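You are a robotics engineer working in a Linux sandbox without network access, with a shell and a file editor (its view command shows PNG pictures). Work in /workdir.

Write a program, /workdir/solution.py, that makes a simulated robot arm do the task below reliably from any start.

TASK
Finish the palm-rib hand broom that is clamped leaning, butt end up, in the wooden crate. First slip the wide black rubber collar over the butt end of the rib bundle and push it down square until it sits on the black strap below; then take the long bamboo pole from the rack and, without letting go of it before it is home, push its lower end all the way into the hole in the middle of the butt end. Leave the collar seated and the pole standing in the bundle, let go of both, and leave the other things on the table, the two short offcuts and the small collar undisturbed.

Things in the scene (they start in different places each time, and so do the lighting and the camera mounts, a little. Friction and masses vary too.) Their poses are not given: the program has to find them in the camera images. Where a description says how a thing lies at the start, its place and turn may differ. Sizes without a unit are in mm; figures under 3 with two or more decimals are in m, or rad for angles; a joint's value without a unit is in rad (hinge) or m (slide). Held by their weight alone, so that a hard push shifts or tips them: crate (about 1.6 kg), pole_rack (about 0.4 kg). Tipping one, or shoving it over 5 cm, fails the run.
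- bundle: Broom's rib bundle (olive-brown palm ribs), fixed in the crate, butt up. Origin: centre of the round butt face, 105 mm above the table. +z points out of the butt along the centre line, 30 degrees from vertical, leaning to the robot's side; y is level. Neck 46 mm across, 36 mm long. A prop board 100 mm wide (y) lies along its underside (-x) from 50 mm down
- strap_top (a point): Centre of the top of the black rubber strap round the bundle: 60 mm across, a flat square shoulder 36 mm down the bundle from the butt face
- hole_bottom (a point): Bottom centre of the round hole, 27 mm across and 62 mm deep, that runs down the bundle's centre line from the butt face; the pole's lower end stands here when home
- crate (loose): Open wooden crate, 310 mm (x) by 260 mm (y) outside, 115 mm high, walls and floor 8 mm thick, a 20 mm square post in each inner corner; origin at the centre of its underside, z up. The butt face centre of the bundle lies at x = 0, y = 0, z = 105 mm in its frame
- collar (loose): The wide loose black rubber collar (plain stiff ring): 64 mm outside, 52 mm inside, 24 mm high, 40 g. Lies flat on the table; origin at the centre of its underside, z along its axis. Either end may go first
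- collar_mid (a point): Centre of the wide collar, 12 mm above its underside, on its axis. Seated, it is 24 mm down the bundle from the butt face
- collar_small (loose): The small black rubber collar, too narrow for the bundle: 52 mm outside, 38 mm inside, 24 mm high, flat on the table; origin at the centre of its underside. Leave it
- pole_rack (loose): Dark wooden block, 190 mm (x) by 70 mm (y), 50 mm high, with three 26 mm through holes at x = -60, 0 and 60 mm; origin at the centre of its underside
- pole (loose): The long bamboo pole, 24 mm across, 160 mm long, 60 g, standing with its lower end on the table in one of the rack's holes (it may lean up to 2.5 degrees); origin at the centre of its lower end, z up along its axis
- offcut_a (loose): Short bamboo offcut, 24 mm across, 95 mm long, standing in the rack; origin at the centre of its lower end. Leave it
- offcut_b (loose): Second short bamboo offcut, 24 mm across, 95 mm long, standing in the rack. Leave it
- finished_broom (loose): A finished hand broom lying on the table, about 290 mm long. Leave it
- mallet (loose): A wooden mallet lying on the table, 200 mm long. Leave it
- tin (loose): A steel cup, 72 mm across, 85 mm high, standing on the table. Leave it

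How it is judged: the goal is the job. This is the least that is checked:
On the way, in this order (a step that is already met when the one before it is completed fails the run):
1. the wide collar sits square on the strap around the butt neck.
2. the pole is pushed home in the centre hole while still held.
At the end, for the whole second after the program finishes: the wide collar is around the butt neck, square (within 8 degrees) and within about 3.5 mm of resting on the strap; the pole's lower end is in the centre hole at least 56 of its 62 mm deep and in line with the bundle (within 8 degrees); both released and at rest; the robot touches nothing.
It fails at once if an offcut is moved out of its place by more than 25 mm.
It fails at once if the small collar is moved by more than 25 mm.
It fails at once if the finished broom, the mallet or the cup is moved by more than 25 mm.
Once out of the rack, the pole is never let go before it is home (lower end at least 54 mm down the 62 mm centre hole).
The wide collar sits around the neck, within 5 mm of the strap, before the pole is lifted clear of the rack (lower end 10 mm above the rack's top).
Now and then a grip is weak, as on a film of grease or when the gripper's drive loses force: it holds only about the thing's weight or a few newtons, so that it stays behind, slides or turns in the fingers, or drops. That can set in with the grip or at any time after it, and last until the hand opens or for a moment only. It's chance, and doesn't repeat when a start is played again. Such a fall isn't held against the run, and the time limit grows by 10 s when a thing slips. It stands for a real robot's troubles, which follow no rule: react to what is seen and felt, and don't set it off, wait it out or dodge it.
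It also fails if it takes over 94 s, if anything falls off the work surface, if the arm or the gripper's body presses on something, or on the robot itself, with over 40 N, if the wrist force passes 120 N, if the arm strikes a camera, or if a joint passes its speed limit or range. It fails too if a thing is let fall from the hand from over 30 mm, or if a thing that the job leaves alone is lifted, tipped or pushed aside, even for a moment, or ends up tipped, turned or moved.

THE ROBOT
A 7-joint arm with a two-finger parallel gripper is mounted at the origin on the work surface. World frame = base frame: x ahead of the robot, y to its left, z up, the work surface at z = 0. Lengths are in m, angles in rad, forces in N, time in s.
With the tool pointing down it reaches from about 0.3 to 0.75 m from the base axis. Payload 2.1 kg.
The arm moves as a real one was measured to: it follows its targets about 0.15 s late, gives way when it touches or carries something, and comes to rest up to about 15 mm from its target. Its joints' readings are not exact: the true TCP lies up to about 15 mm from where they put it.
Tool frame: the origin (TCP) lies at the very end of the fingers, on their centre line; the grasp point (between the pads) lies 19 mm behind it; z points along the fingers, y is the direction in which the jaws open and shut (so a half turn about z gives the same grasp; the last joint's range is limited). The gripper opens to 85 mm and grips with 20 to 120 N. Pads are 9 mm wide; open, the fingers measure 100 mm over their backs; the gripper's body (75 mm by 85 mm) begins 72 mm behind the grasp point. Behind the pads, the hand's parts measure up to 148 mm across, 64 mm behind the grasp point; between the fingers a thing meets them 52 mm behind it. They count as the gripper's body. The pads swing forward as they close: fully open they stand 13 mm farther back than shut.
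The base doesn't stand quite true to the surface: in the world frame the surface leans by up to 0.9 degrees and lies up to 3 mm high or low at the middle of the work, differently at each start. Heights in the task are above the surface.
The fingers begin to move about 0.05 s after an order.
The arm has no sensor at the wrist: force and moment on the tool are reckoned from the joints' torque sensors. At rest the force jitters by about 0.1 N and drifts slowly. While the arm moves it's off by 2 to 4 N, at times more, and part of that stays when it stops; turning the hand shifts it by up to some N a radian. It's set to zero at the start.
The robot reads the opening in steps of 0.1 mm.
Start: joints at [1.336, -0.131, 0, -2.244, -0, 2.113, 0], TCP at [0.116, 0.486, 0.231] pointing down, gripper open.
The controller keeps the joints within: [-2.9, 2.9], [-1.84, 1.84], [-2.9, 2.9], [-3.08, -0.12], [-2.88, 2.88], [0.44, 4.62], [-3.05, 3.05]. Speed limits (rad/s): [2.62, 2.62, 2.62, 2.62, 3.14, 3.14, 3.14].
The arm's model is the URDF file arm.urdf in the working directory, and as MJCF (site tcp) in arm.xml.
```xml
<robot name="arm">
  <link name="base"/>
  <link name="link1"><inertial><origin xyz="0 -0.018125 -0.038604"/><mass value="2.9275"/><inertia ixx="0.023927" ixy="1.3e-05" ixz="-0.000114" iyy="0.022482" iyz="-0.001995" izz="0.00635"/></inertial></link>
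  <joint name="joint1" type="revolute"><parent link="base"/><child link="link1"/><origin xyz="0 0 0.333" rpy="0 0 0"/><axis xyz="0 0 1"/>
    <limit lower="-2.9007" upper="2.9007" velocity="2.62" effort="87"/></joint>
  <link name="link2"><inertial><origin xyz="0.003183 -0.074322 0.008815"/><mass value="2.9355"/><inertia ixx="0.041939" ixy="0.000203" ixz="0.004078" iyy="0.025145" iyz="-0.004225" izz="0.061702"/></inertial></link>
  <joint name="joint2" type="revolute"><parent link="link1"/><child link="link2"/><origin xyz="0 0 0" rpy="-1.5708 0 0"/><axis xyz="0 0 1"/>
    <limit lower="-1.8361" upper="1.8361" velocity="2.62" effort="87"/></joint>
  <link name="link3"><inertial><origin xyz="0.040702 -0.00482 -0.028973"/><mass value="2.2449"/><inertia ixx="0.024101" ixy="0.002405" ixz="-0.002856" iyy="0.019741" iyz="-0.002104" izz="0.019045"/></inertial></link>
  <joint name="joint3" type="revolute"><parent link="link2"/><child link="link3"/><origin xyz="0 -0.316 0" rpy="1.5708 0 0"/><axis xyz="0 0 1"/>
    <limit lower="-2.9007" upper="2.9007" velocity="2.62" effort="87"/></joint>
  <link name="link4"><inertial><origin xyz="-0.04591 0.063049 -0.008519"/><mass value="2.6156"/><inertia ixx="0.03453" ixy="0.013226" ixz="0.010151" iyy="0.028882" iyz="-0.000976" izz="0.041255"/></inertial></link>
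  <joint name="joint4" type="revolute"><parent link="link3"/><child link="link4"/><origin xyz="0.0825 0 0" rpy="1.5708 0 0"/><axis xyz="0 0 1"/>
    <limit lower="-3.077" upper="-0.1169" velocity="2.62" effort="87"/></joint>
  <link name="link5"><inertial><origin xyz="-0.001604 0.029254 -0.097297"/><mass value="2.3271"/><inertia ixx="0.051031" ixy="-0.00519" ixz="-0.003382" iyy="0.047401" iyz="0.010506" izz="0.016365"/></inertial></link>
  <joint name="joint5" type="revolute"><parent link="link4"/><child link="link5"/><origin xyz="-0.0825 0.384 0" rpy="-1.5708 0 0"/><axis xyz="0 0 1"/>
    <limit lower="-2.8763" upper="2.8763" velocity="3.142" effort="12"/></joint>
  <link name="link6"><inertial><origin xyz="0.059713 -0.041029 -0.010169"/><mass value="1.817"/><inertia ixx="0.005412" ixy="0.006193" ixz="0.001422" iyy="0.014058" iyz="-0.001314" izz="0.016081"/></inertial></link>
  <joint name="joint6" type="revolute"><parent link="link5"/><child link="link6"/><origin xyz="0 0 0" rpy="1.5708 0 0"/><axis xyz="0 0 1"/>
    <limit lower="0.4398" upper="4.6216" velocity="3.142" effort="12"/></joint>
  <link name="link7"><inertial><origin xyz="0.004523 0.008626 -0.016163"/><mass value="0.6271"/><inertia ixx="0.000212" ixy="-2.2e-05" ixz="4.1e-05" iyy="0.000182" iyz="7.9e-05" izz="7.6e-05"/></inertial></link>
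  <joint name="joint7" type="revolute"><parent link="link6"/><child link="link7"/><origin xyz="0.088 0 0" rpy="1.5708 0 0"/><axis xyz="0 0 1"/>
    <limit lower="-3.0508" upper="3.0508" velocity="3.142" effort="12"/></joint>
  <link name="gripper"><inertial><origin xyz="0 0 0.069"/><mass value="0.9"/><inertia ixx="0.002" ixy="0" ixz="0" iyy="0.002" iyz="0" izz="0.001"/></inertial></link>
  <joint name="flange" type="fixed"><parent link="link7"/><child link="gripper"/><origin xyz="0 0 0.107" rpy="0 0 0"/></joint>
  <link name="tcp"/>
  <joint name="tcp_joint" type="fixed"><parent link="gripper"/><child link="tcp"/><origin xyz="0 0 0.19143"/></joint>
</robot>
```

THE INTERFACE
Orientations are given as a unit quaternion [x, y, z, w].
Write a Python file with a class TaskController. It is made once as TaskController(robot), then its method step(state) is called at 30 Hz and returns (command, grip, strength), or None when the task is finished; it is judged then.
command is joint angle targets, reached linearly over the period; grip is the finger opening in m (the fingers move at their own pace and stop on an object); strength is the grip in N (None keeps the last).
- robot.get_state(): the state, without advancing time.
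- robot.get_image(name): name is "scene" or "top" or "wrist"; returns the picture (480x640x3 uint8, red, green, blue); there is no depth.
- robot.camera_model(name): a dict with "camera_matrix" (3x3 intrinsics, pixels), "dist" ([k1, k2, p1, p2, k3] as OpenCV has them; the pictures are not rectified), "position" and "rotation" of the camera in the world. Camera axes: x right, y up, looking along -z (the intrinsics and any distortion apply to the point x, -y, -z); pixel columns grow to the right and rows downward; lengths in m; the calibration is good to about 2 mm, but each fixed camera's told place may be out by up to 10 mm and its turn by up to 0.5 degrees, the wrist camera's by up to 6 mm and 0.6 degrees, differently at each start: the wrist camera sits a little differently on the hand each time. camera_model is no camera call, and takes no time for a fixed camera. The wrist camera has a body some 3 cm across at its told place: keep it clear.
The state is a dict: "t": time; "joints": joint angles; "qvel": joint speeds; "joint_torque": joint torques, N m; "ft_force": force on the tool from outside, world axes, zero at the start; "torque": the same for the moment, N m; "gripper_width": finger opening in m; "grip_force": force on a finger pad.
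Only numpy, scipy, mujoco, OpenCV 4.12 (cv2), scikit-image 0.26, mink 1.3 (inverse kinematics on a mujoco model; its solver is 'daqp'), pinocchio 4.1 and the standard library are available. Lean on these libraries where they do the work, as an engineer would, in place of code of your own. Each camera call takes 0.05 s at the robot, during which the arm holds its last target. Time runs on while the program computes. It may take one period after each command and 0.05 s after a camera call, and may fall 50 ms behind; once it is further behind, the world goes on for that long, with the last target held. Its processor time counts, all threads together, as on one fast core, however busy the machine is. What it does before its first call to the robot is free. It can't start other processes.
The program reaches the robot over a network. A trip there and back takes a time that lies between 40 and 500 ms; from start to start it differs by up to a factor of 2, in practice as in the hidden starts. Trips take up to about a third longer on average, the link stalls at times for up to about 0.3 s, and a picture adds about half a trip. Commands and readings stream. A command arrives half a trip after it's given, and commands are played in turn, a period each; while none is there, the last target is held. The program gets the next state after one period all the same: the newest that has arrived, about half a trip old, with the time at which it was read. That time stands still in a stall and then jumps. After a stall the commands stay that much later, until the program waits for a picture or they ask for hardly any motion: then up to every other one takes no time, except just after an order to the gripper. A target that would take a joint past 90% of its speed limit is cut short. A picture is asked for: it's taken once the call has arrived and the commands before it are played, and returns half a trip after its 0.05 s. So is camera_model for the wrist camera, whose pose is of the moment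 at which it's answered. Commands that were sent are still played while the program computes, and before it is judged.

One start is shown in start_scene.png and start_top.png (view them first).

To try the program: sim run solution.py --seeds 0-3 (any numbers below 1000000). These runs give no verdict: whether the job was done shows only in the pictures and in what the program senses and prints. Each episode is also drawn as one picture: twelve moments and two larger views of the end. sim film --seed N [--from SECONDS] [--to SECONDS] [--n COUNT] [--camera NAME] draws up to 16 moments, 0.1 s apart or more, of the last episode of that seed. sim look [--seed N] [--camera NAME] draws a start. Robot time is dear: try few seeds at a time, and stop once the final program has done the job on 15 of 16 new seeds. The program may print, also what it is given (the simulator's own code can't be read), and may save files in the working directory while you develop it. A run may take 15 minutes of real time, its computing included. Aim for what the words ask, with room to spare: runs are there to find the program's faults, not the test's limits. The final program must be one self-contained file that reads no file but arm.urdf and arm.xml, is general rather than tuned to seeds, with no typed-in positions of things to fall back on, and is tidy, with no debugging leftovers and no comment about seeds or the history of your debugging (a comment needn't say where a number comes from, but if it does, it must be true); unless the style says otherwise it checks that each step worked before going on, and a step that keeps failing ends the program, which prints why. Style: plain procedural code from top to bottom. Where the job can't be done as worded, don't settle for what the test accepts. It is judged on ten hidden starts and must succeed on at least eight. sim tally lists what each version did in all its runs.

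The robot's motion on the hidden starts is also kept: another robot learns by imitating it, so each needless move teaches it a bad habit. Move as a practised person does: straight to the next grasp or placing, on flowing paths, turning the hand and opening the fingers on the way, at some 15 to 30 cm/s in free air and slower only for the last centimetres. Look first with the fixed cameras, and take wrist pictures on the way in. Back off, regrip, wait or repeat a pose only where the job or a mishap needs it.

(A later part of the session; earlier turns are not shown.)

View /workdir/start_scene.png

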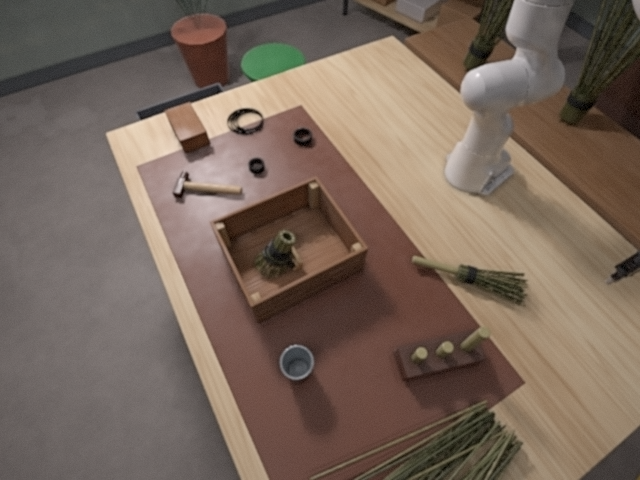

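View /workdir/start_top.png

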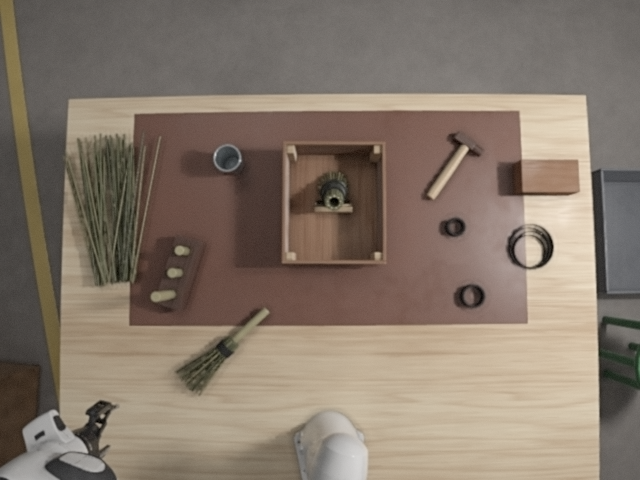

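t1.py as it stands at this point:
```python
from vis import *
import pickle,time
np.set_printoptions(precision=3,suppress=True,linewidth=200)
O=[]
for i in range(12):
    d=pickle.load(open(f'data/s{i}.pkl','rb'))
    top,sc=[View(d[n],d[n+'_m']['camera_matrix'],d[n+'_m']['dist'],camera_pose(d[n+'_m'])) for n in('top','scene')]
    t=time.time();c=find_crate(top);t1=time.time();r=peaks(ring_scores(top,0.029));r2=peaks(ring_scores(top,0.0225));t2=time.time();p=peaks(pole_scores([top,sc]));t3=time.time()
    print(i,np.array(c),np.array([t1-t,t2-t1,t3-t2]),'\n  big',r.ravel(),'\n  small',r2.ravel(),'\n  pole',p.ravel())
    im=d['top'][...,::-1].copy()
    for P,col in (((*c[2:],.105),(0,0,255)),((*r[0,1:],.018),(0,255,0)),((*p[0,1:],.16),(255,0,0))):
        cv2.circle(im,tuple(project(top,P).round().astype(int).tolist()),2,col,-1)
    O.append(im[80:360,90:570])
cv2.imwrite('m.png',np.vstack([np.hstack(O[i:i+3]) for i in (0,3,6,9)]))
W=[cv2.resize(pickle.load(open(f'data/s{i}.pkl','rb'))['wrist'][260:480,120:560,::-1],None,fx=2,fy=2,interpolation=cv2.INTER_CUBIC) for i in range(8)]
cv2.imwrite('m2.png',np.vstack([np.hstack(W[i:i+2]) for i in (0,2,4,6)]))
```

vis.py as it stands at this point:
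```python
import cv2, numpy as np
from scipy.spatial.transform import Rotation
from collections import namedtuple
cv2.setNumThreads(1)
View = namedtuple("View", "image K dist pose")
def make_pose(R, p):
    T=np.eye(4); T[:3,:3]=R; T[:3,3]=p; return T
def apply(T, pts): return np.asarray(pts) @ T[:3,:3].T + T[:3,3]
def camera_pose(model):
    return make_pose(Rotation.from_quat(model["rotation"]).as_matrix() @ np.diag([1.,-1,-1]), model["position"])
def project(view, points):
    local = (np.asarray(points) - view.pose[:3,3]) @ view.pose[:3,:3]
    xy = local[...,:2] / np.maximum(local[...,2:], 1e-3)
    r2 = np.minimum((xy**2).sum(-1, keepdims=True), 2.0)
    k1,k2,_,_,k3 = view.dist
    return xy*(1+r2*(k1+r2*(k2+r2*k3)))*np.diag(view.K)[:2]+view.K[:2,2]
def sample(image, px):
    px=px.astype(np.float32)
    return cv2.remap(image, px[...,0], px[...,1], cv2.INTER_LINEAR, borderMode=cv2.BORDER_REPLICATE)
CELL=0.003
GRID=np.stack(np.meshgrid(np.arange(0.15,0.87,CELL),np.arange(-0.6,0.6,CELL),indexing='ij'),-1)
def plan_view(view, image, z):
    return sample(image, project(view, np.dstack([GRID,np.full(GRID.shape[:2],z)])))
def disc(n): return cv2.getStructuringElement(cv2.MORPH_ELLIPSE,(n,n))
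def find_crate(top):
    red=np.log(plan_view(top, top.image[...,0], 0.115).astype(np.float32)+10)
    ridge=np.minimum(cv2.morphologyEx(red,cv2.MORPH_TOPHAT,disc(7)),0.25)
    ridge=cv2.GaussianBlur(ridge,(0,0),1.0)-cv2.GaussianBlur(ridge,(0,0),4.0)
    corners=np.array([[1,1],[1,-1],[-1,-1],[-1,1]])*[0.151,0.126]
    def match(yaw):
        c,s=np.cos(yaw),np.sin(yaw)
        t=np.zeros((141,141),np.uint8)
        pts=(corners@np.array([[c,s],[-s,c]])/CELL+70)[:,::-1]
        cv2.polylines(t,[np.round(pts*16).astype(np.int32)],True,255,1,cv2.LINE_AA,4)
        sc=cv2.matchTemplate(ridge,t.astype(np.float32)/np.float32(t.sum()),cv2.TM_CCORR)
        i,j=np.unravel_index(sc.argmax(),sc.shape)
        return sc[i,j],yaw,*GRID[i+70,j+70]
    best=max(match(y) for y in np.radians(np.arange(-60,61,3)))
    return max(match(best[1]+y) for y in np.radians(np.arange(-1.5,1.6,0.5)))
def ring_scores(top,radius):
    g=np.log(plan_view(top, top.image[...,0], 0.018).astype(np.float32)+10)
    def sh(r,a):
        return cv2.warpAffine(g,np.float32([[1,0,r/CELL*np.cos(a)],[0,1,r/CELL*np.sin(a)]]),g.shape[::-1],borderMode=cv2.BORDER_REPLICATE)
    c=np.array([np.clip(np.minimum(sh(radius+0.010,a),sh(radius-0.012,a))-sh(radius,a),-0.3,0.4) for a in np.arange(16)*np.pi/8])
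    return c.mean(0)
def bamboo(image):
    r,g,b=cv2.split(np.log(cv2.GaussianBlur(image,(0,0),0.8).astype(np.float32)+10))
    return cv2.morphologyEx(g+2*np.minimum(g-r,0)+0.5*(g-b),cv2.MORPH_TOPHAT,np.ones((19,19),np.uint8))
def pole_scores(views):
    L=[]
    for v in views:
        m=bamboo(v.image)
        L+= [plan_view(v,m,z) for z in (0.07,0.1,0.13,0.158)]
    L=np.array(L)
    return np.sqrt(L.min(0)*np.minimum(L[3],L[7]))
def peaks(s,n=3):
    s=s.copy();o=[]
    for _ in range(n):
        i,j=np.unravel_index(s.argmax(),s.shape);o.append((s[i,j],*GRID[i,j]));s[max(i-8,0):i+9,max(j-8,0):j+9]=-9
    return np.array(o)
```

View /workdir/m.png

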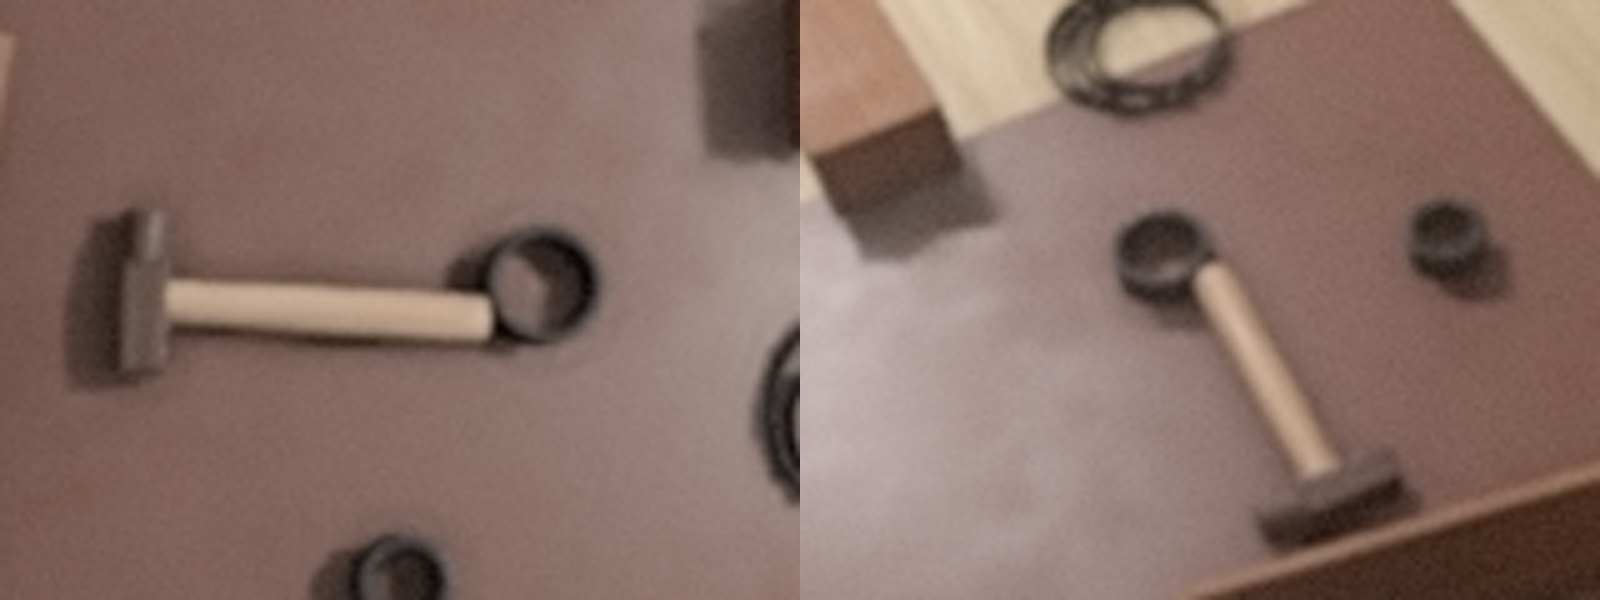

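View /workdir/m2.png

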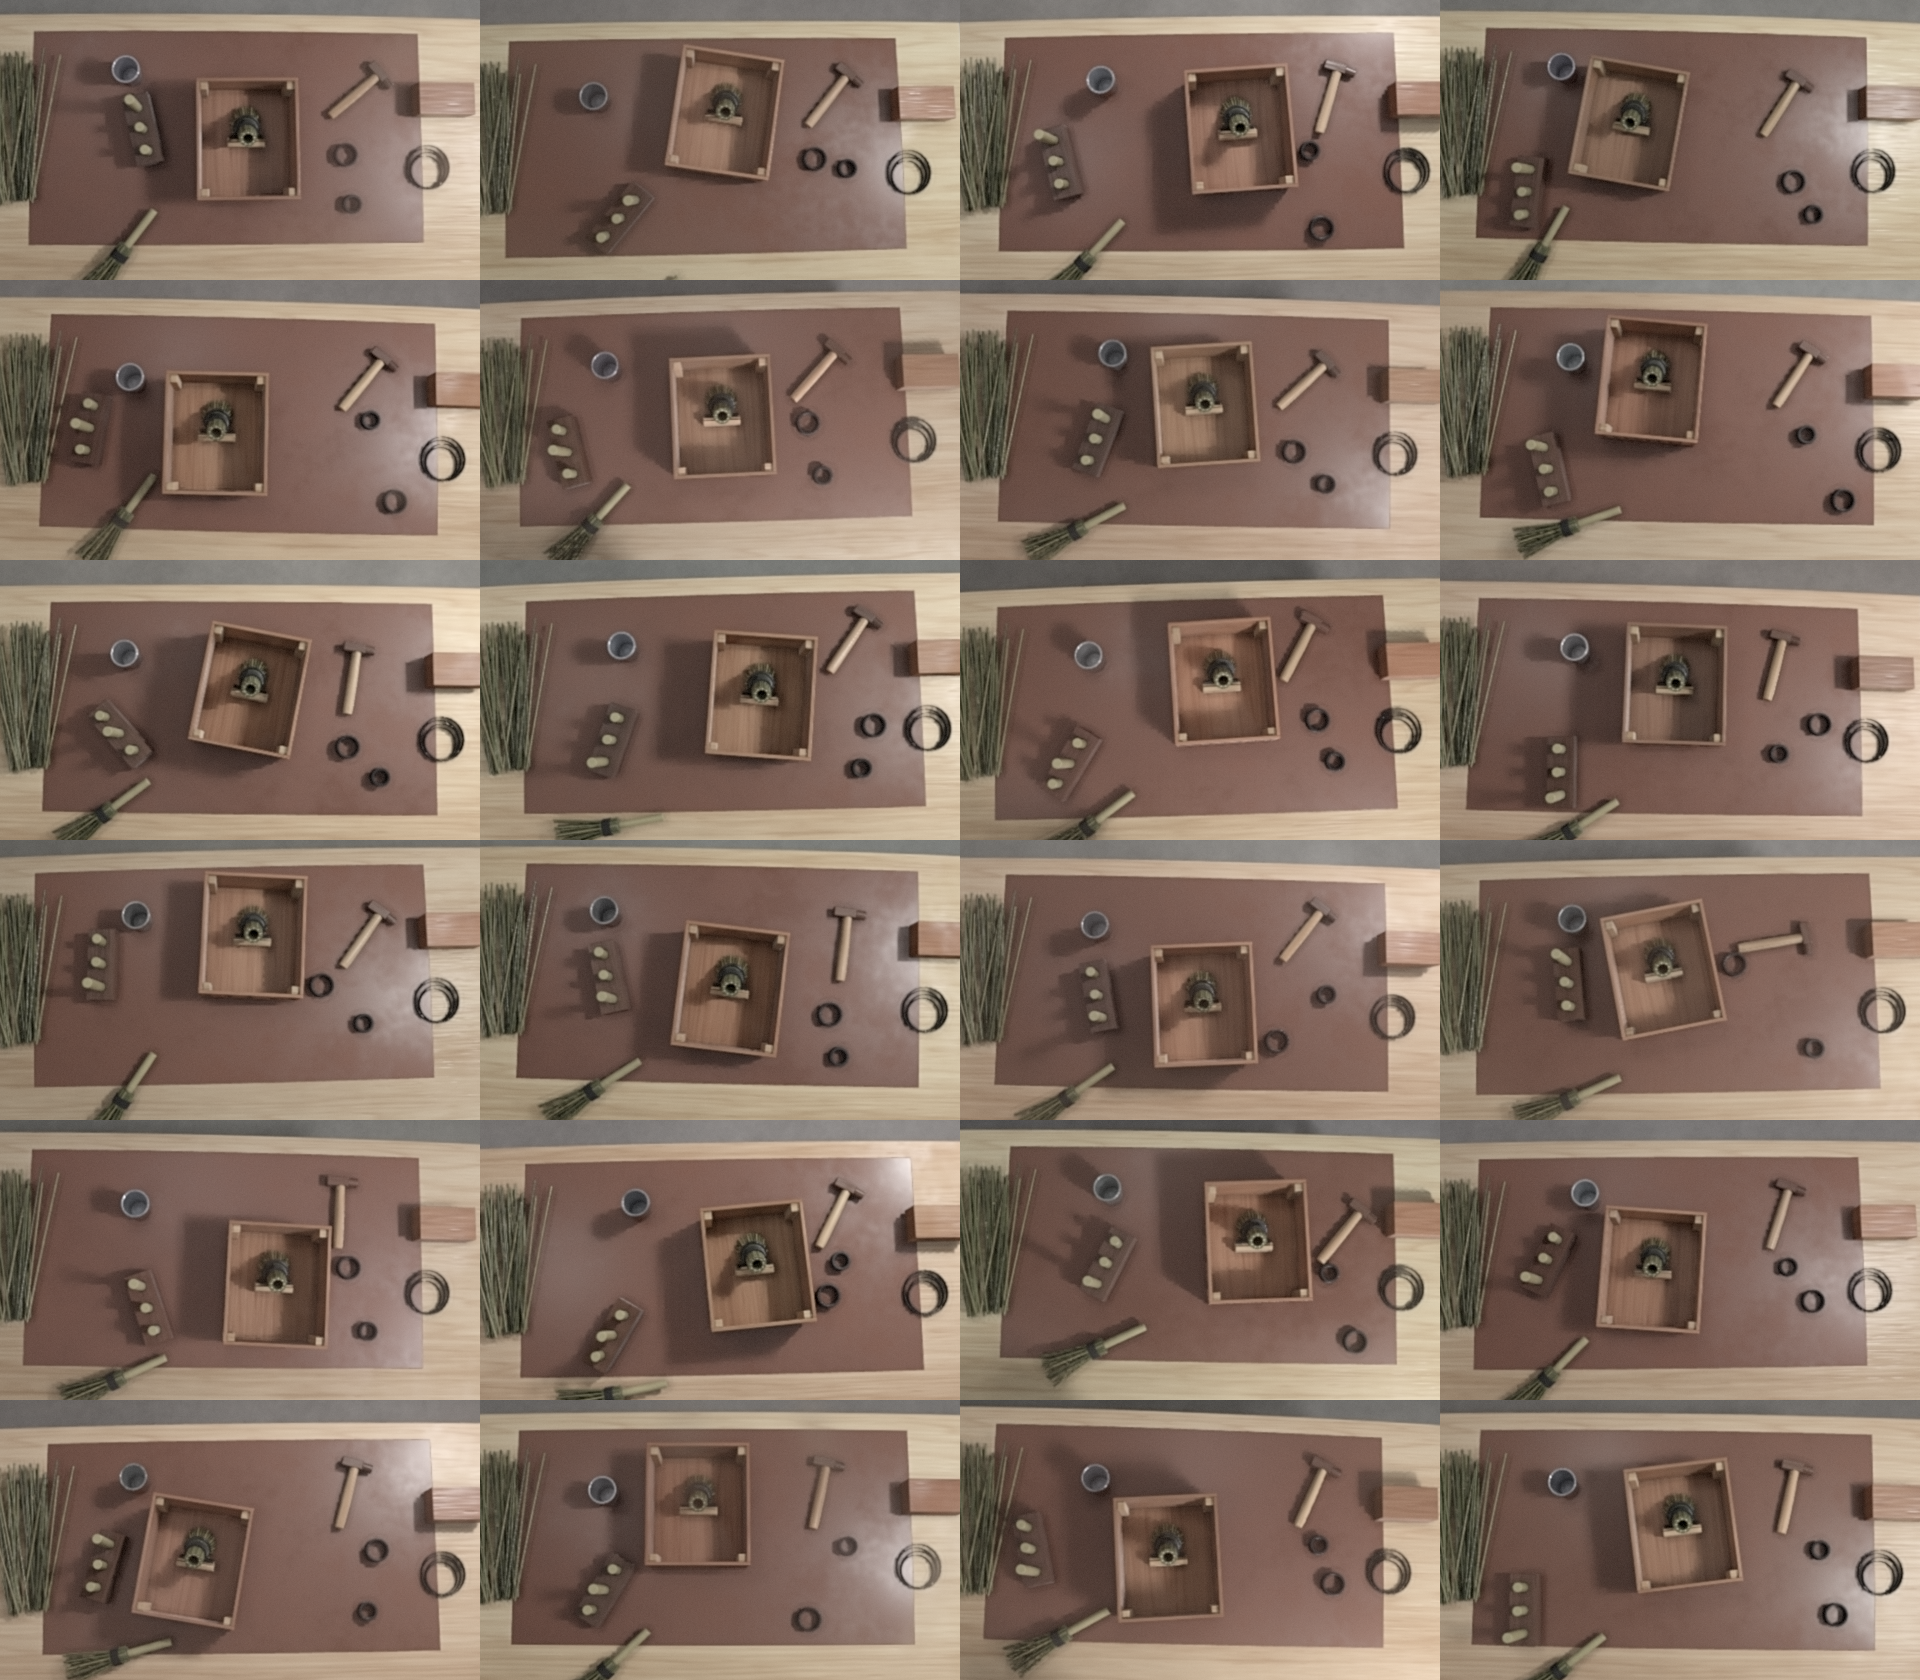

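```bash
cd /workdir; cat >> vis.py <<'E'
def log_image(image, blur=0.7):
    return np.log(cv2.GaussianBlur(image.astype(np.float32),(0,0),blur)+10)
def shifted(plan, dx, dy):
    return cv2.warpAffine(plan,np.float32([[1,0,-dy/CELL],[0,1,-dx/CELL]]),plan.shape[::-1],borderMode=cv2.BORDER_REPLICATE)
def blur(a,s): return cv2.GaussianBlur(a,(0,0),s)
def find_crate(top):
    r,g,b=cv2.split(plan_view(top, log_image(top.image), 0.115))
    ridge=np.minimum(cv2.morphologyEx(r,cv2.MORPH_TOPHAT,disc(11)),0.3)
    wood=np.clip(g-b,0.1,0.25)
    feat=cv2.merge([ridge-blur(ridge,4), wood-blur(wood,4)])
    corners=np.array([[1,1],[1,-1],[-1,-1],[-1,1]])
    def match(yaw):
        c,s=np.cos(yaw),np.sin(yaw)
        t=np.zeros((141,141),np.uint8)
        def poly(p): return np.round((p@np.array([[c,s],[-s,c]])/CELL+70)[:,::-1]*16).astype(np.int32)
        cv2.polylines(t,[poly(corners*[.151,.126])],True,255,1,cv2.LINE_AA,4)
        cv2.fillPoly(t,[poly(k*[.137,.112]+corners*.008) for k in corners],255,cv2.LINE_AA,4)
        t=t.astype(np.float32)/np.float32(t.sum())
        sc=cv2.matchTemplate(feat.sum(2),t,cv2.TM_CCORR)
        i,j=np.unravel_index(sc.argmax(),sc.shape)
        return sc[i,j],yaw,*GRID[i+70,j+70]
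    best=max(match(y) for y in np.radians(np.arange(-45,46,3)))
    return max(match(best[1]+y) for y in np.radians(np.arange(-1.5,1.6,0.5)))
def find_pole(top,scene):
    near=np.ones(GRID.shape[:2],bool); turns=np.radians(np.arange(0,180,6)); tall=np.zeros(3); out=[]
    for v in (top,scene):
        m=np.minimum(blur(bamboo(v.image),1.0),1.0)
        stub=np.minimum(plan_view(v,m,0.07),plan_view(v,m,0.093))
        best=(-9,)
        for a in turns:
            u=np.array([np.cos(a),np.sin(a)])
            s=np.minimum.reduce([shifted(stub,*(k*u)) for k in(-.06,0,.06)])-sum(shifted(stub,*(k*u)) for k in(-.085,-.03,.03,.085))/4
            s[~near]=-9
            ij=np.unravel_index(s.argmax(),s.shape)
            if s[ij]>best[0]: best=(s[ij],a,GRID[ij]+np.outer([-.06,0,.06],u))
        sc,a,slots=best
        near=np.linalg.norm(GRID-slots[1],axis=-1)<0.045; turns=a+np.radians([-6,-3,0,3,6])
        pts=np.array([[[*s,z] for z in(.135,.15,.165,.18)] for s in slots])
        t=sample(m,project(v,pts)).mean(1); tall+=t
        out.append((sc,slots,t))
    return out[0][1][tall.argmax()],out[0][0],out[1][0],out[0][2],out[1][2]
E
cat > t1.py <<'E'
from vis import *
import pickle,time
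np.set_printoptions(precision=3,suppress=True,linewidth=200)
O=[]
for i in range(36):
    d=pickle.load(open(f'data/s{min(i,11)}.pkl','rb'))
    if i>11: d['top']=cv2.imread(f'pics/look_{i-4}.png')[...,::-1].copy(); d['scene']=d['top'];d['scene_m']=d['top_m']
    top,sc=[View(d[n],d[n+'_m']['camera_matrix'],d[n+'_m']['dist'],camera_pose(d[n+'_m'])) for n in('top','scene')]
    t=time.time();c=find_crate(top);t1=time.time();r=peaks(ring_scores(top,0.029));t2=time.time();p=find_pole(top,sc);t3=time.time()
    print(i,np.array(c),np.array([t1-t,t2-t1,t3-t2]),r[:2,0],np.hstack(p))
    im=d['top'][...,::-1].copy()
    for P,col in (((*c[2:],.105),(0,0,255)),((*r[0,1:],.018),(0,255,0)),((*p[0],.16),(255,0,0))):
        cv2.circle(im,tuple(project(top,P).round().astype(int).tolist()),2,col,-1)
    O.append(im[100:340,130:510])
cv2.imwrite('m.png',np.vstack([np.hstack(O[i:i+6]) for i in range(0,36,6)]))
E
python3 t1.py
```

View /workdir/m.png

```text
0 [ 0.092 -0.201  0.573  0.078] [0.09  0.026 0.105] [0.256 0.14 ] [0.54  0.432 0.947 0.723 1.    0.256 0.062 0.939 0.47  0.033]
1 [ 0.094  0.183  0.549 -0.06 ] [0.084 0.021 0.103] [0.298 0.093] [0.513 0.27  0.926 0.095 0.34  0.115 0.528 0.17  0.236 0.769]
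2 [ 0.109 -0.166  0.549 -0.003] [0.081 0.021 0.1  ] [0.252 0.122] [0.504 0.261 0.918 0.659 0.998 1.    0.611 0.061 0.788 0.079]
3 [0.1   0.035 0.519 0.009] [0.084 0.02  0.104] [0.343 0.125] [0.53  0.282 0.908 0.689 0.767 0.635 1.    0.056 0.075 0.919]
4 [ 0.105  0.148  0.624 -0.129] [0.084 0.022 0.104] [0.273 0.129] [0.556 0.392 0.921 0.767 0.192 0.313 1.    0.037 0.097 0.613]
5 [ 0.091 -0.096  0.624  0.117] [0.085 0.021 0.102] [0.315 0.124] [0.366 0.378 0.941 0.46  0.951 0.218 0.088 0.768 0.093 0.084]
6 [ 0.042 -0.052  0.624  0.048] [0.083 0.021 0.101] [0.217 0.134] [0.456 0.267 0.849 0.658 0.455 1.    0.639 0.057 0.936 0.078]
7 [ 0.094 -0.105  0.594 -0.069] [0.081 0.02  0.104] [0.351 0.106] [0.471 0.243 0.954 0.584 0.324 0.31  0.737 0.224 0.165 0.912]
8 [0.099 0.113 0.561 0.054] [0.083 0.021 0.103] [0.336 0.132] [0.483 0.339 0.942 0.731 0.638 0.143 0.064 1.    0.228 0.229]
9 [ 0.095  0.035  0.588 -0.003] [0.083 0.021 0.102] [0.318 0.125] [0.493 0.407 0.948 0.807 0.37  0.346 1.    0.36  0.222 0.906]
10 [ 0.1   -0.14   0.603  0.051] [0.083 0.021 0.102] [0.328 0.132] [0.546 0.359 0.948 0.648 1.    0.159 0.062 0.667 0.074 0.075]
11 [ 0.106 -0.183  0.627 -0.036] [0.083 0.023 0.103] [0.314 0.122] [0.571 0.192 0.898 0.357 1.    0.483 0.46  0.411 0.072 0.031]
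12 [ 0.096  0.     0.588 -0.024] [0.088 0.02  0.105] [0.186 0.088] [0.683 0.267 0.881 0.882 0.502 0.459 0.998 0.236 0.388 0.996]
13 [ 0.095 -0.157  0.657 -0.018] [0.089 0.021 0.103] [0.399 0.128] [0.433 0.238 0.968 0.97  0.588 0.069 0.142 0.91  0.176 0.212]
14 [ 0.055  0.061  0.609 -0.105] [0.084 0.021 0.102] [0.302 0.12 ] [0.599 0.396 0.79  0.796 0.184 0.227 0.869 0.307 0.295 0.889]
15 [ 0.093 -0.183  0.63   0.126] [0.084 0.021 0.103] [0.394 0.133] [0.396 0.411 0.929 0.932 0.385 0.032 0.25  0.518 0.032 0.124]
16 [ 0.092 -0.026  0.552  0.057] [0.083 0.021 0.105] [0.296 0.143] [0.576 0.405 0.937 0.937 0.589 1.    0.045 0.589 1.    0.045]
17 [ 0.083  0.044  0.594 -0.009] [0.085 0.022 0.107] [0.241 0.089] [0.504 0.414 0.986 0.988 0.178 0.955 0.066 0.048 0.869 0.067]
18 [ 0.105  0.052  0.624 -0.015] [0.085 0.02  0.103] [0.346 0.122] [0.6   0.251 0.928 0.928 0.958 0.457 0.702 0.958 0.457 0.702]
19 [ 0.041 -0.096  0.654  0.072] [0.084 0.022 0.106] [0.313 0.13 ] [0.524 0.363 0.947 0.949 0.165 0.249 0.998 0.071 0.273 1.   ]
20 [ 0.097 -0.201  0.612 -0.03 ] [0.083 0.021 0.099] [0.282 0.117] [0.504 0.324 0.918 0.93  0.139 0.999 0.3   0.115 0.978 0.217]
21 [ 0.078 -0.079  0.6   -0.111] [0.08  0.02  0.102] [0.38  0.115] [0.426 0.31  0.922 0.922 0.376 0.404 1.    0.376 0.404 1.   ]
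22 [ 0.092  0.061  0.63  -0.063] [0.08  0.022 0.097] [0.335 0.084] [0.42  0.351 0.922 0.922 0.167 0.997 0.132 0.167 0.997 0.132]
23 [ 0.093 -0.035  0.627  0.009] [0.082 0.021 0.098] [0.383 0.139] [0.342 0.309 0.934 0.935 1.    0.799 0.804 1.    0.592 0.827]
24 [ 0.04  -0.052  0.642 -0.036] [0.08  0.022 0.099] [0.38  0.124] [0.582 0.384 0.944 0.944 0.169 0.166 0.665 0.169 0.166 0.665]
25 [ 0.079 -0.131  0.567 -0.033] [0.085 0.021 0.1  ] [0.399 0.129] [0.546 0.3   0.913 0.913 0.588 0.25  0.215 0.588 0.25  0.215]
26 [ 0.103  0.035  0.522 -0.012] [0.081 0.02  0.103] [0.188 0.083] [0.495 0.27  0.917 0.917 0.745 0.302 0.192 0.745 0.302 0.192]
27 [0.089 0.192 0.609 0.039] [0.083 0.02  0.1  ] [0.235 0.098] [0.645 0.297 0.959 0.959 0.128 0.428 1.    0.128 0.428 1.   ]
28 [ 0.083 -0.052  0.519 -0.096] [0.079 0.02  0.103] [0.338 0.124] [0.522 0.262 0.939 0.939 0.515 0.491 1.    0.515 0.491 1.   ]
29 [ 0.08   0.079  0.573 -0.096] [0.083 0.022 0.107] [0.34  0.112] [0.39  0.291 0.967 0.968 0.558 1.    0.102 0.659 1.    0.364]
30 [ 0.097  0.026  0.63  -0.15 ] [0.081 0.021 0.1  ] [0.24 0.1 ] [0.53  0.276 0.923 0.934 0.62  0.463 0.998 0.699 0.737 1.   ]
31 [ 0.105 -0.079  0.561  0.069] [0.082 0.02  0.101] [0.4   0.127] [0.545 0.387 0.94  0.942 0.012 0.034 0.804 0.023 0.024 0.609]
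32 [ 0.097 -0.166  0.534  0.117] [0.082 0.022 0.101] [0.34  0.131] [0.471 0.381 0.944 0.944 0.278 0.045 0.43  0.278 0.045 0.43 ]
33 [ 0.035 -0.017  0.657  0.051] [0.082 0.021 0.1  ] [0.342 0.118] [0.456 0.309 0.9   0.9   0.376 1.    0.431 0.376 1.    0.431]
34 [0.077 0.044 0.537 0.078] [0.081 0.02  0.099] [0.211 0.08 ] [0.507 0.462 0.971 0.972 0.281 0.072 0.327 0.408 0.061 0.189]
35 [ 0.09   0.113  0.618 -0.012] [0.079 0.023 0.099] [0.4   0.125] [0.342 0.417 0.957 0.957 1.    0.253 0.26  1.    0.253 0.26 ]
```

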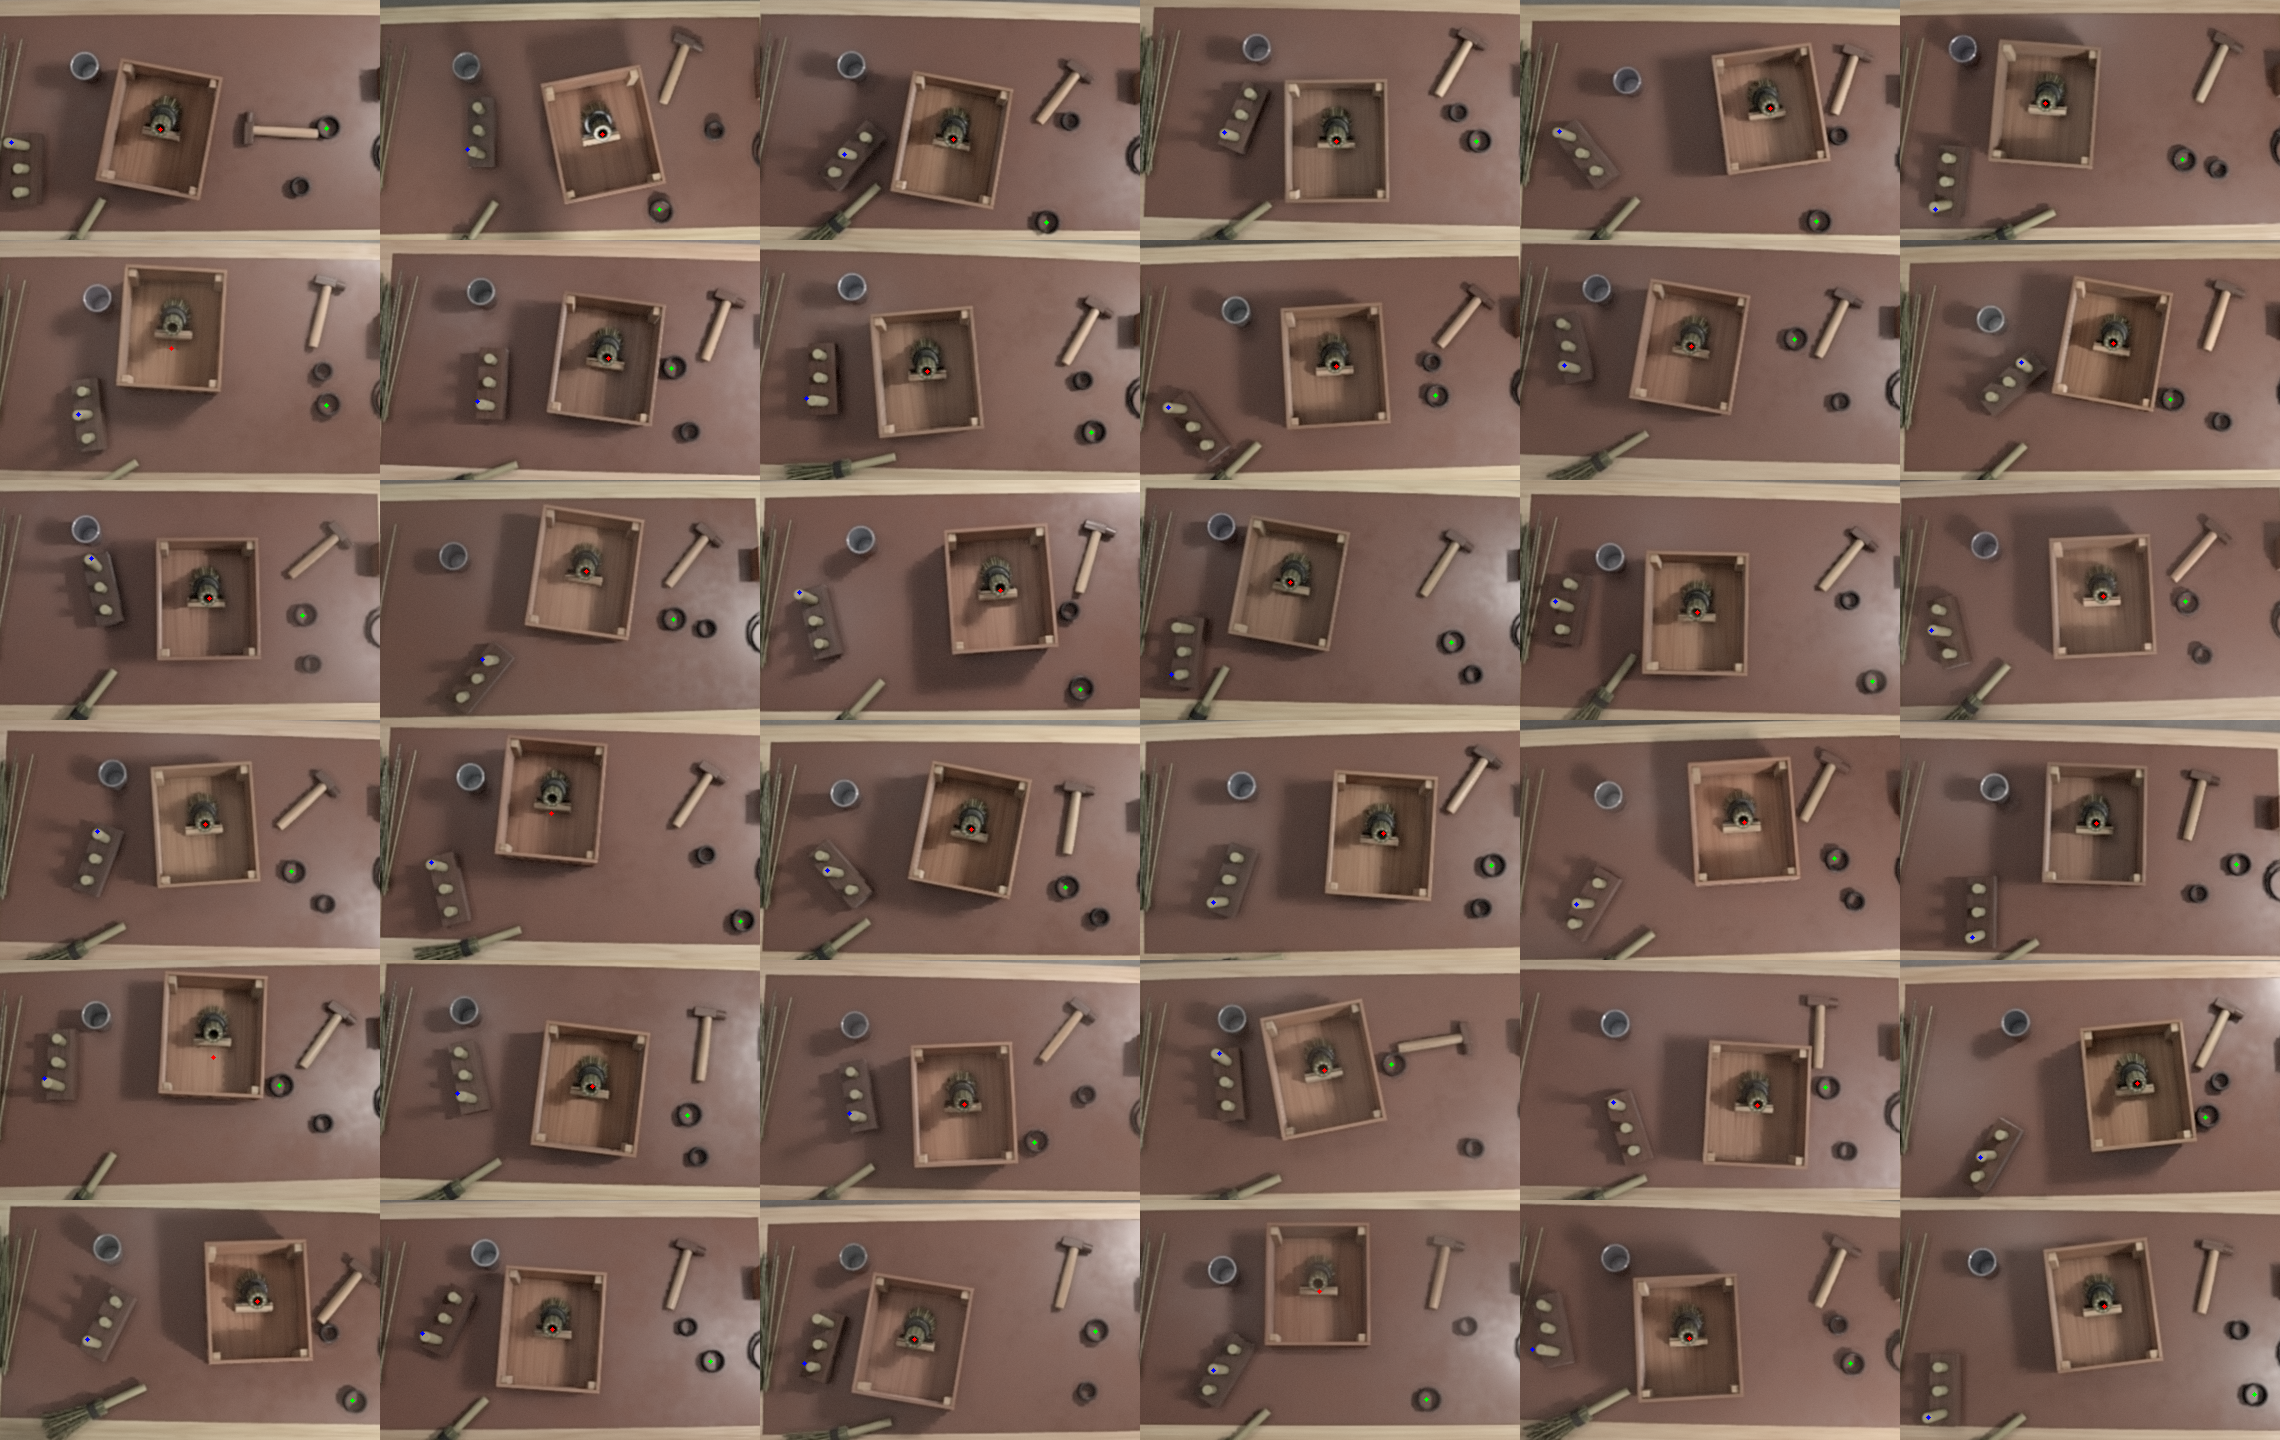

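```bash
cd /workdir; sed -i 's/np.arange(0.15,0.87,CELL)/np.arange(0.15,0.96,CELL)/' vis.py; cat >> vis.py <<'E'
def circle(radius,z,n=24):
    a=np.arange(n)*2*np.pi/n
    return np.c_[radius*np.cos(a),radius*np.sin(a),np.full(n,z)]
def at_height(view,pixel,z):
    xy=cv2.undistortPoints(np.float64([[pixel]]),view.K,view.dist).ravel()
    ray=view.pose[:3,:3]@[*xy,1]
    return view.pose[:3,3]+ray*(z-view.pose[2,3])/ray[2]
def find_pole(top,scene):
    maps=[np.minimum(bamboo(v.image),1.0) for v in(top,scene)]
    stub=blur(plan_view(top,maps[0],0.08),2.0)
    def row(a):
        u=np.array([np.cos(a),np.sin(a)])
        s=np.minimum.reduce([shifted(stub,*(k*u)) for k in(-.06,0,.06)])-sum(shifted(stub,*(k*u)) for k in(-.085,-.03,.03,.085))/4
        ij=np.unravel_index(s.argmax(),s.shape)
        return s[ij],a,*GRID[ij]
    sc,a,*c=max(row(a) for a in np.radians(np.arange(0,180,5)))
    slots=np.array([*c,0])+np.outer([-.06,0,.06],[np.cos(a),np.sin(a),0])
    def match(v,m,k):
        o=np.round(project(v,slots[1]+[0,0,.1]))
        t=np.zeros((101,101),np.uint8)
        for i,s in enumerate(slots):
            px=project(v,s+np.vstack([circle(.012,.05),circle(.012,.16 if i==k else .095)]))-o+50
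            cv2.fillConvexPoly(t,cv2.convexHull(np.int32(px*16)),255,cv2.LINE_AA,4)
        r=cv2.matchTemplate(cv2.getRectSubPix(m,(133,133),tuple(o)),np.float32(t),cv2.TM_CCOEFF_NORMED,mask=np.float32(cv2.dilate(t,disc(9))>0))
        _,s,_,loc=cv2.minMaxLoc(np.nan_to_num(r))
        return s,at_height(v,project(v,slots[k]+[0,0,.16])+loc-16,.16)
    R=[[match(v,m,k) for v,m in zip((top,scene),maps)] for k in range(3)]
    S=np.array([[x[0] for x in r] for r in R])
    return R[S.sum(1).argmax()][0][1][:2],sc,S.T.ravel()
E
python3 t1.py | cut -c1-32,54-
cat > probe_tail.py <<'E'

import mujoco, mink, pickle
class TaskController:
    def __init__(s, robot):
        s.m=mujoco.MjModel.from_xml_path('arm.xml'); s.c=mink.Configuration(s.m)
        s.task=mink.FrameTask('tcp','site',1.0,0.3); s.post=mink.PostureTask(s.m,np.array([0,0,1,0,0,0,0])*0.003)
        s.r=robot; s.log=[]; s.pics=[]; s.g=s.run()
    def ik(s,T,n=3):
        s.task.set_target(mink.SE3.from_matrix(T))
        for _ in range(n):
            s.c.integrate_inplace(mink.solve_ik(s.c,[s.task,s.post],1.0,'daqp',1e-6),1.0)
        return s.c.q.copy()
    def move(s,T,dur,hold=0,arc=0):
        A=s.T; n=int(dur*30); rv=Rotation.from_matrix(T[:3,:3]@A[:3,:3].T).as_rotvec()
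        for i in range(1,n+1):
            u=i/n;u=u*u*(3-2*u)
            s.q=s.ik(make_pose(Rotation.from_rotvec(rv*u).as_matrix()@A[:3,:3],A[:3,3]*(1-u)+T[:3,3]*u+[0,0,arc*np.sin(np.pi*u)]))
            yield s.q
        s.T=T
        for i in range(int(hold*30)): yield s.q
    def pic(s,tag):
        a=s.r.get_state();im=s.r.get_image('wrist');b=s.r.get_state()
        s.pics.append((tag,im,a,b,len(s.log)))
    def run(s):
        r=s.r
        V=[]
        for n in('top','scene'):
            m=r.camera_model(n);V.append(View(r.get_image(n),m['camera_matrix'],m['dist'],camera_pose(m)))
        s.key=int(V[0].pose[0,3]*1e7)
        _,yaw,x,y=find_crate(V[0]); col=peaks(ring_scores(V[0],.029))[0,1:]; pole=find_pole(*V)[0]
        s.c.update(s.st['joints']); s.post.set_target(np.zeros(7)); s.T=s.c.get_transform_frame_to_world('tcp','site').as_matrix()
        def down(yaw,tilt=0): return Rotation.from_euler('ZYX',[yaw,-tilt,np.pi]).as_matrix()
        yield from s.move(make_pose(down(.3),[*pole,.20]),1.8,.6,.03); s.pic('pole')
        Rb=down(yaw,np.pi/6);B=np.array([x,y,.105])
        def at(*o): return make_pose(Rb,B+Rb@o)
        yield from s.move(at(0,0,-.15),1.8,1.5); s.pic('far')
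        for o in [(0,.002,-.15),(0,.005,-.15),(0,0,-.15),(.003,0,-.15),(-.003,0,-.15)]:
            yield from s.move(at(*o),.2,.6)
        yield from s.move(at(0,0,-.06),3,.8); s.pic('near')
        yield from s.move(at(0,0,-.15),1.5,.6); s.pic('far2')
        yield from s.move(make_pose(down(0),[*col,.15]),1.8,1,.04); s.pic('collar')
        pickle.dump((s.log,s.pics),open(f'data/probe_{s.key}.pkl','wb'))
    def step(s,st):
        s.st=st
        q=next(s.g,None)
        if q is None: return None
        s.log.append((st,q))
        return q,0.085,None
E
cat vis.py probe_tail.py > probe.py; sim run probe.py --seeds 2-3
```

```text
0 [ 0.092 -0.201  0.573  0.078] 0.256 0.14 ] [0.537 0.439 0.819 0.717 0.753 0.934 0.552 0.657 0.907]
1 [ 0.094  0.183  0.549 -0.06 ] 0.298 0.093] [0.508 0.267 0.78  0.77  0.71  0.798 0.434 0.482 0.594]
2 [ 0.109 -0.166  0.549 -0.003] 0.252 0.122] [0.507 0.266 0.802 0.784 0.95  0.738 0.591 0.875 0.571]
3 [0.1   0.035 0.519 0.009] [0.13 0.125] [0.531 0.286 0.812 0.795 0.724 0.868 0.496 0.51  0.787]
4 [ 0.105  0.148  0.624 -0.129] 0.273 0.129] [0.556 0.396 0.708 0.622 0.627 0.822 0.425 0.427 0.575]
5 [ 0.091 -0.096  0.624  0.117] 0.315 0.124] [0.372 0.388 0.81  0.727 0.67  0.845 0.425 0.462 0.549]
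6 [ 0.092 -0.044  0.678  0.045] 0.217 0.134] [0.453 0.27  0.722 0.7   0.914 0.684 0.495 0.818 0.623]
7 [ 0.094 -0.105  0.594 -0.069] 0.351 0.106] [0.468 0.234 0.847 0.934 0.746 0.723 0.802 0.571 0.598]
8 [0.099 0.113 0.561 0.054] [0.16 0.132] [0.48  0.331 0.827 0.898 0.695 0.716 0.742 0.604 0.497]
9 [ 0.095  0.035  0.588 -0.003] 0.318 0.125] [0.493 0.407 0.805 0.707 0.711 0.933 0.562 0.493 0.794]
10 [ 0.1   -0.14   0.603  0.051][0.328 0.132] [0.543 0.362 0.819 0.944 0.707 0.689 0.861 0.593 0.617]
11 [ 0.106 -0.183  0.627 -0.036][0.314 0.122] [0.57  0.191 0.778 0.928 0.716 0.712 0.713 0.455 0.436]
12 [ 0.096  0.     0.588 -0.024][0.186 0.088] [0.683 0.271 0.697 0.659 0.677 0.874 0.659 0.677 0.874]
13 [ 0.095 -0.157  0.657 -0.018][0.399 0.128] [0.43  0.228 0.82  0.937 0.756 0.758 0.937 0.756 0.758]
14 [ 0.055  0.061  0.609 -0.105][0.302 0.12 ] [0.593 0.398 0.604 0.682 0.677 0.846 0.682 0.677 0.846]
15 [ 0.093 -0.183  0.63   0.126][0.394 0.133] [0.514 0.411 0.822 0.708 0.641 0.848 0.708 0.641 0.848]
16 [ 0.092 -0.026  0.552  0.057][0.296 0.143] [0.573 0.407 0.812 0.73  0.954 0.712 0.73  0.954 0.712]
17 [ 0.083  0.044  0.594 -0.009][0.241 0.089] [0.507 0.412 0.855 0.696 0.943 0.684 0.696 0.943 0.684]
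18 [ 0.105  0.052  0.624 -0.015][0.346 0.122] [0.596 0.255 0.816 0.937 0.726 0.729 0.937 0.726 0.729]
19 [ 0.091 -0.096  0.693  0.069][0.313 0.13 ] [0.521 0.364 0.805 0.66  0.691 0.89  0.66  0.691 0.89 ]
20 [ 0.097 -0.201  0.612 -0.03 ][0.282 0.117] [0.504 0.325 0.732 0.685 0.911 0.712 0.685 0.911 0.712]
21 [ 0.078 -0.079  0.6   -0.111][0.38  0.115] [0.428 0.307 0.786 0.689 0.724 0.867 0.689 0.724 0.867]
22 [ 0.092  0.061  0.63  -0.063][0.335 0.084] [0.423 0.349 0.785 0.708 0.938 0.71  0.708 0.938 0.71 ]
23 [ 0.093 -0.035  0.627  0.009][0.383 0.139] [0.339 0.317 0.827 0.953 0.702 0.722 0.953 0.702 0.722]
24 [ 0.08  -0.052  0.705 -0.039][0.38  0.124] [0.577 0.381 0.817 0.698 0.65  0.849 0.698 0.65  0.849]
25 [ 0.079 -0.131  0.567 -0.033][0.399 0.129] [0.544 0.293 0.766 0.873 0.703 0.704 0.873 0.703 0.704]
26 [ 0.103  0.035  0.522 -0.012][0.188 0.083] [0.493 0.263 0.761 0.891 0.75  0.687 0.891 0.75  0.687]
27 [0.089 0.192 0.609 0.039] [0.35 0.098] [0.642 0.299 0.805 0.66  0.72  0.864 0.66  0.72  0.864]
28 [ 0.083 -0.052  0.519 -0.096][0.338 0.124] [0.521 0.258 0.765 0.662 0.676 0.881 0.662 0.676 0.881]
29 [ 0.08   0.079  0.573 -0.096][0.34  0.112] [0.393 0.289 0.794 0.719 0.923 0.719 0.719 0.923 0.719]
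30 [ 0.097  0.026  0.63  -0.15 ][0.24 0.1 ] [0.53  0.279 0.803 0.744 0.706 0.897 0.744 0.706 0.897]
31 [ 0.105 -0.079  0.561  0.069][0.4   0.127] [0.54  0.382 0.839 0.715 0.718 0.963 0.715 0.718 0.963]
32 [ 0.097 -0.166  0.534  0.117][0.34  0.131] [0.585 0.359 0.749 0.777 0.616 0.698 0.777 0.616 0.698]
33 [ 0.071 -0.009  0.675  0.051][0.342 0.118] [0.459 0.31  0.766 0.693 0.929 0.719 0.693 0.929 0.719]
34 [0.077 0.044 0.537 0.078] [0.11 0.08 ] [0.508 0.452 0.866 0.818 0.645 0.686 0.818 0.645 0.686]
35 [ 0.09   0.113  0.618 -0.012][0.4   0.125] [0.343 0.419 0.819 0.913 0.694 0.7   0.913 0.694 0.7  ]
seed 2: ran (21.42 s, 0.27 s of it while the program computed)
  peaks (forces smoothed over 0.04 s; joint_speed as a share of its limit): {'wrist_N': 1.47, 'joint_speed': 0.33}
seed 3: ran (22.06 s, 0.25 s of it while the program computed)
  peaks (forces smoothed over 0.04 s; joint_speed as a share of its limit): {'wrist_N': 1.41, 'joint_speed': 0.39}
seed 2 drawn, picture: /workdir/pics/film_14_2.png
seed 3 drawn, picture: /workdir/pics/film_14_3.png
2 run
```

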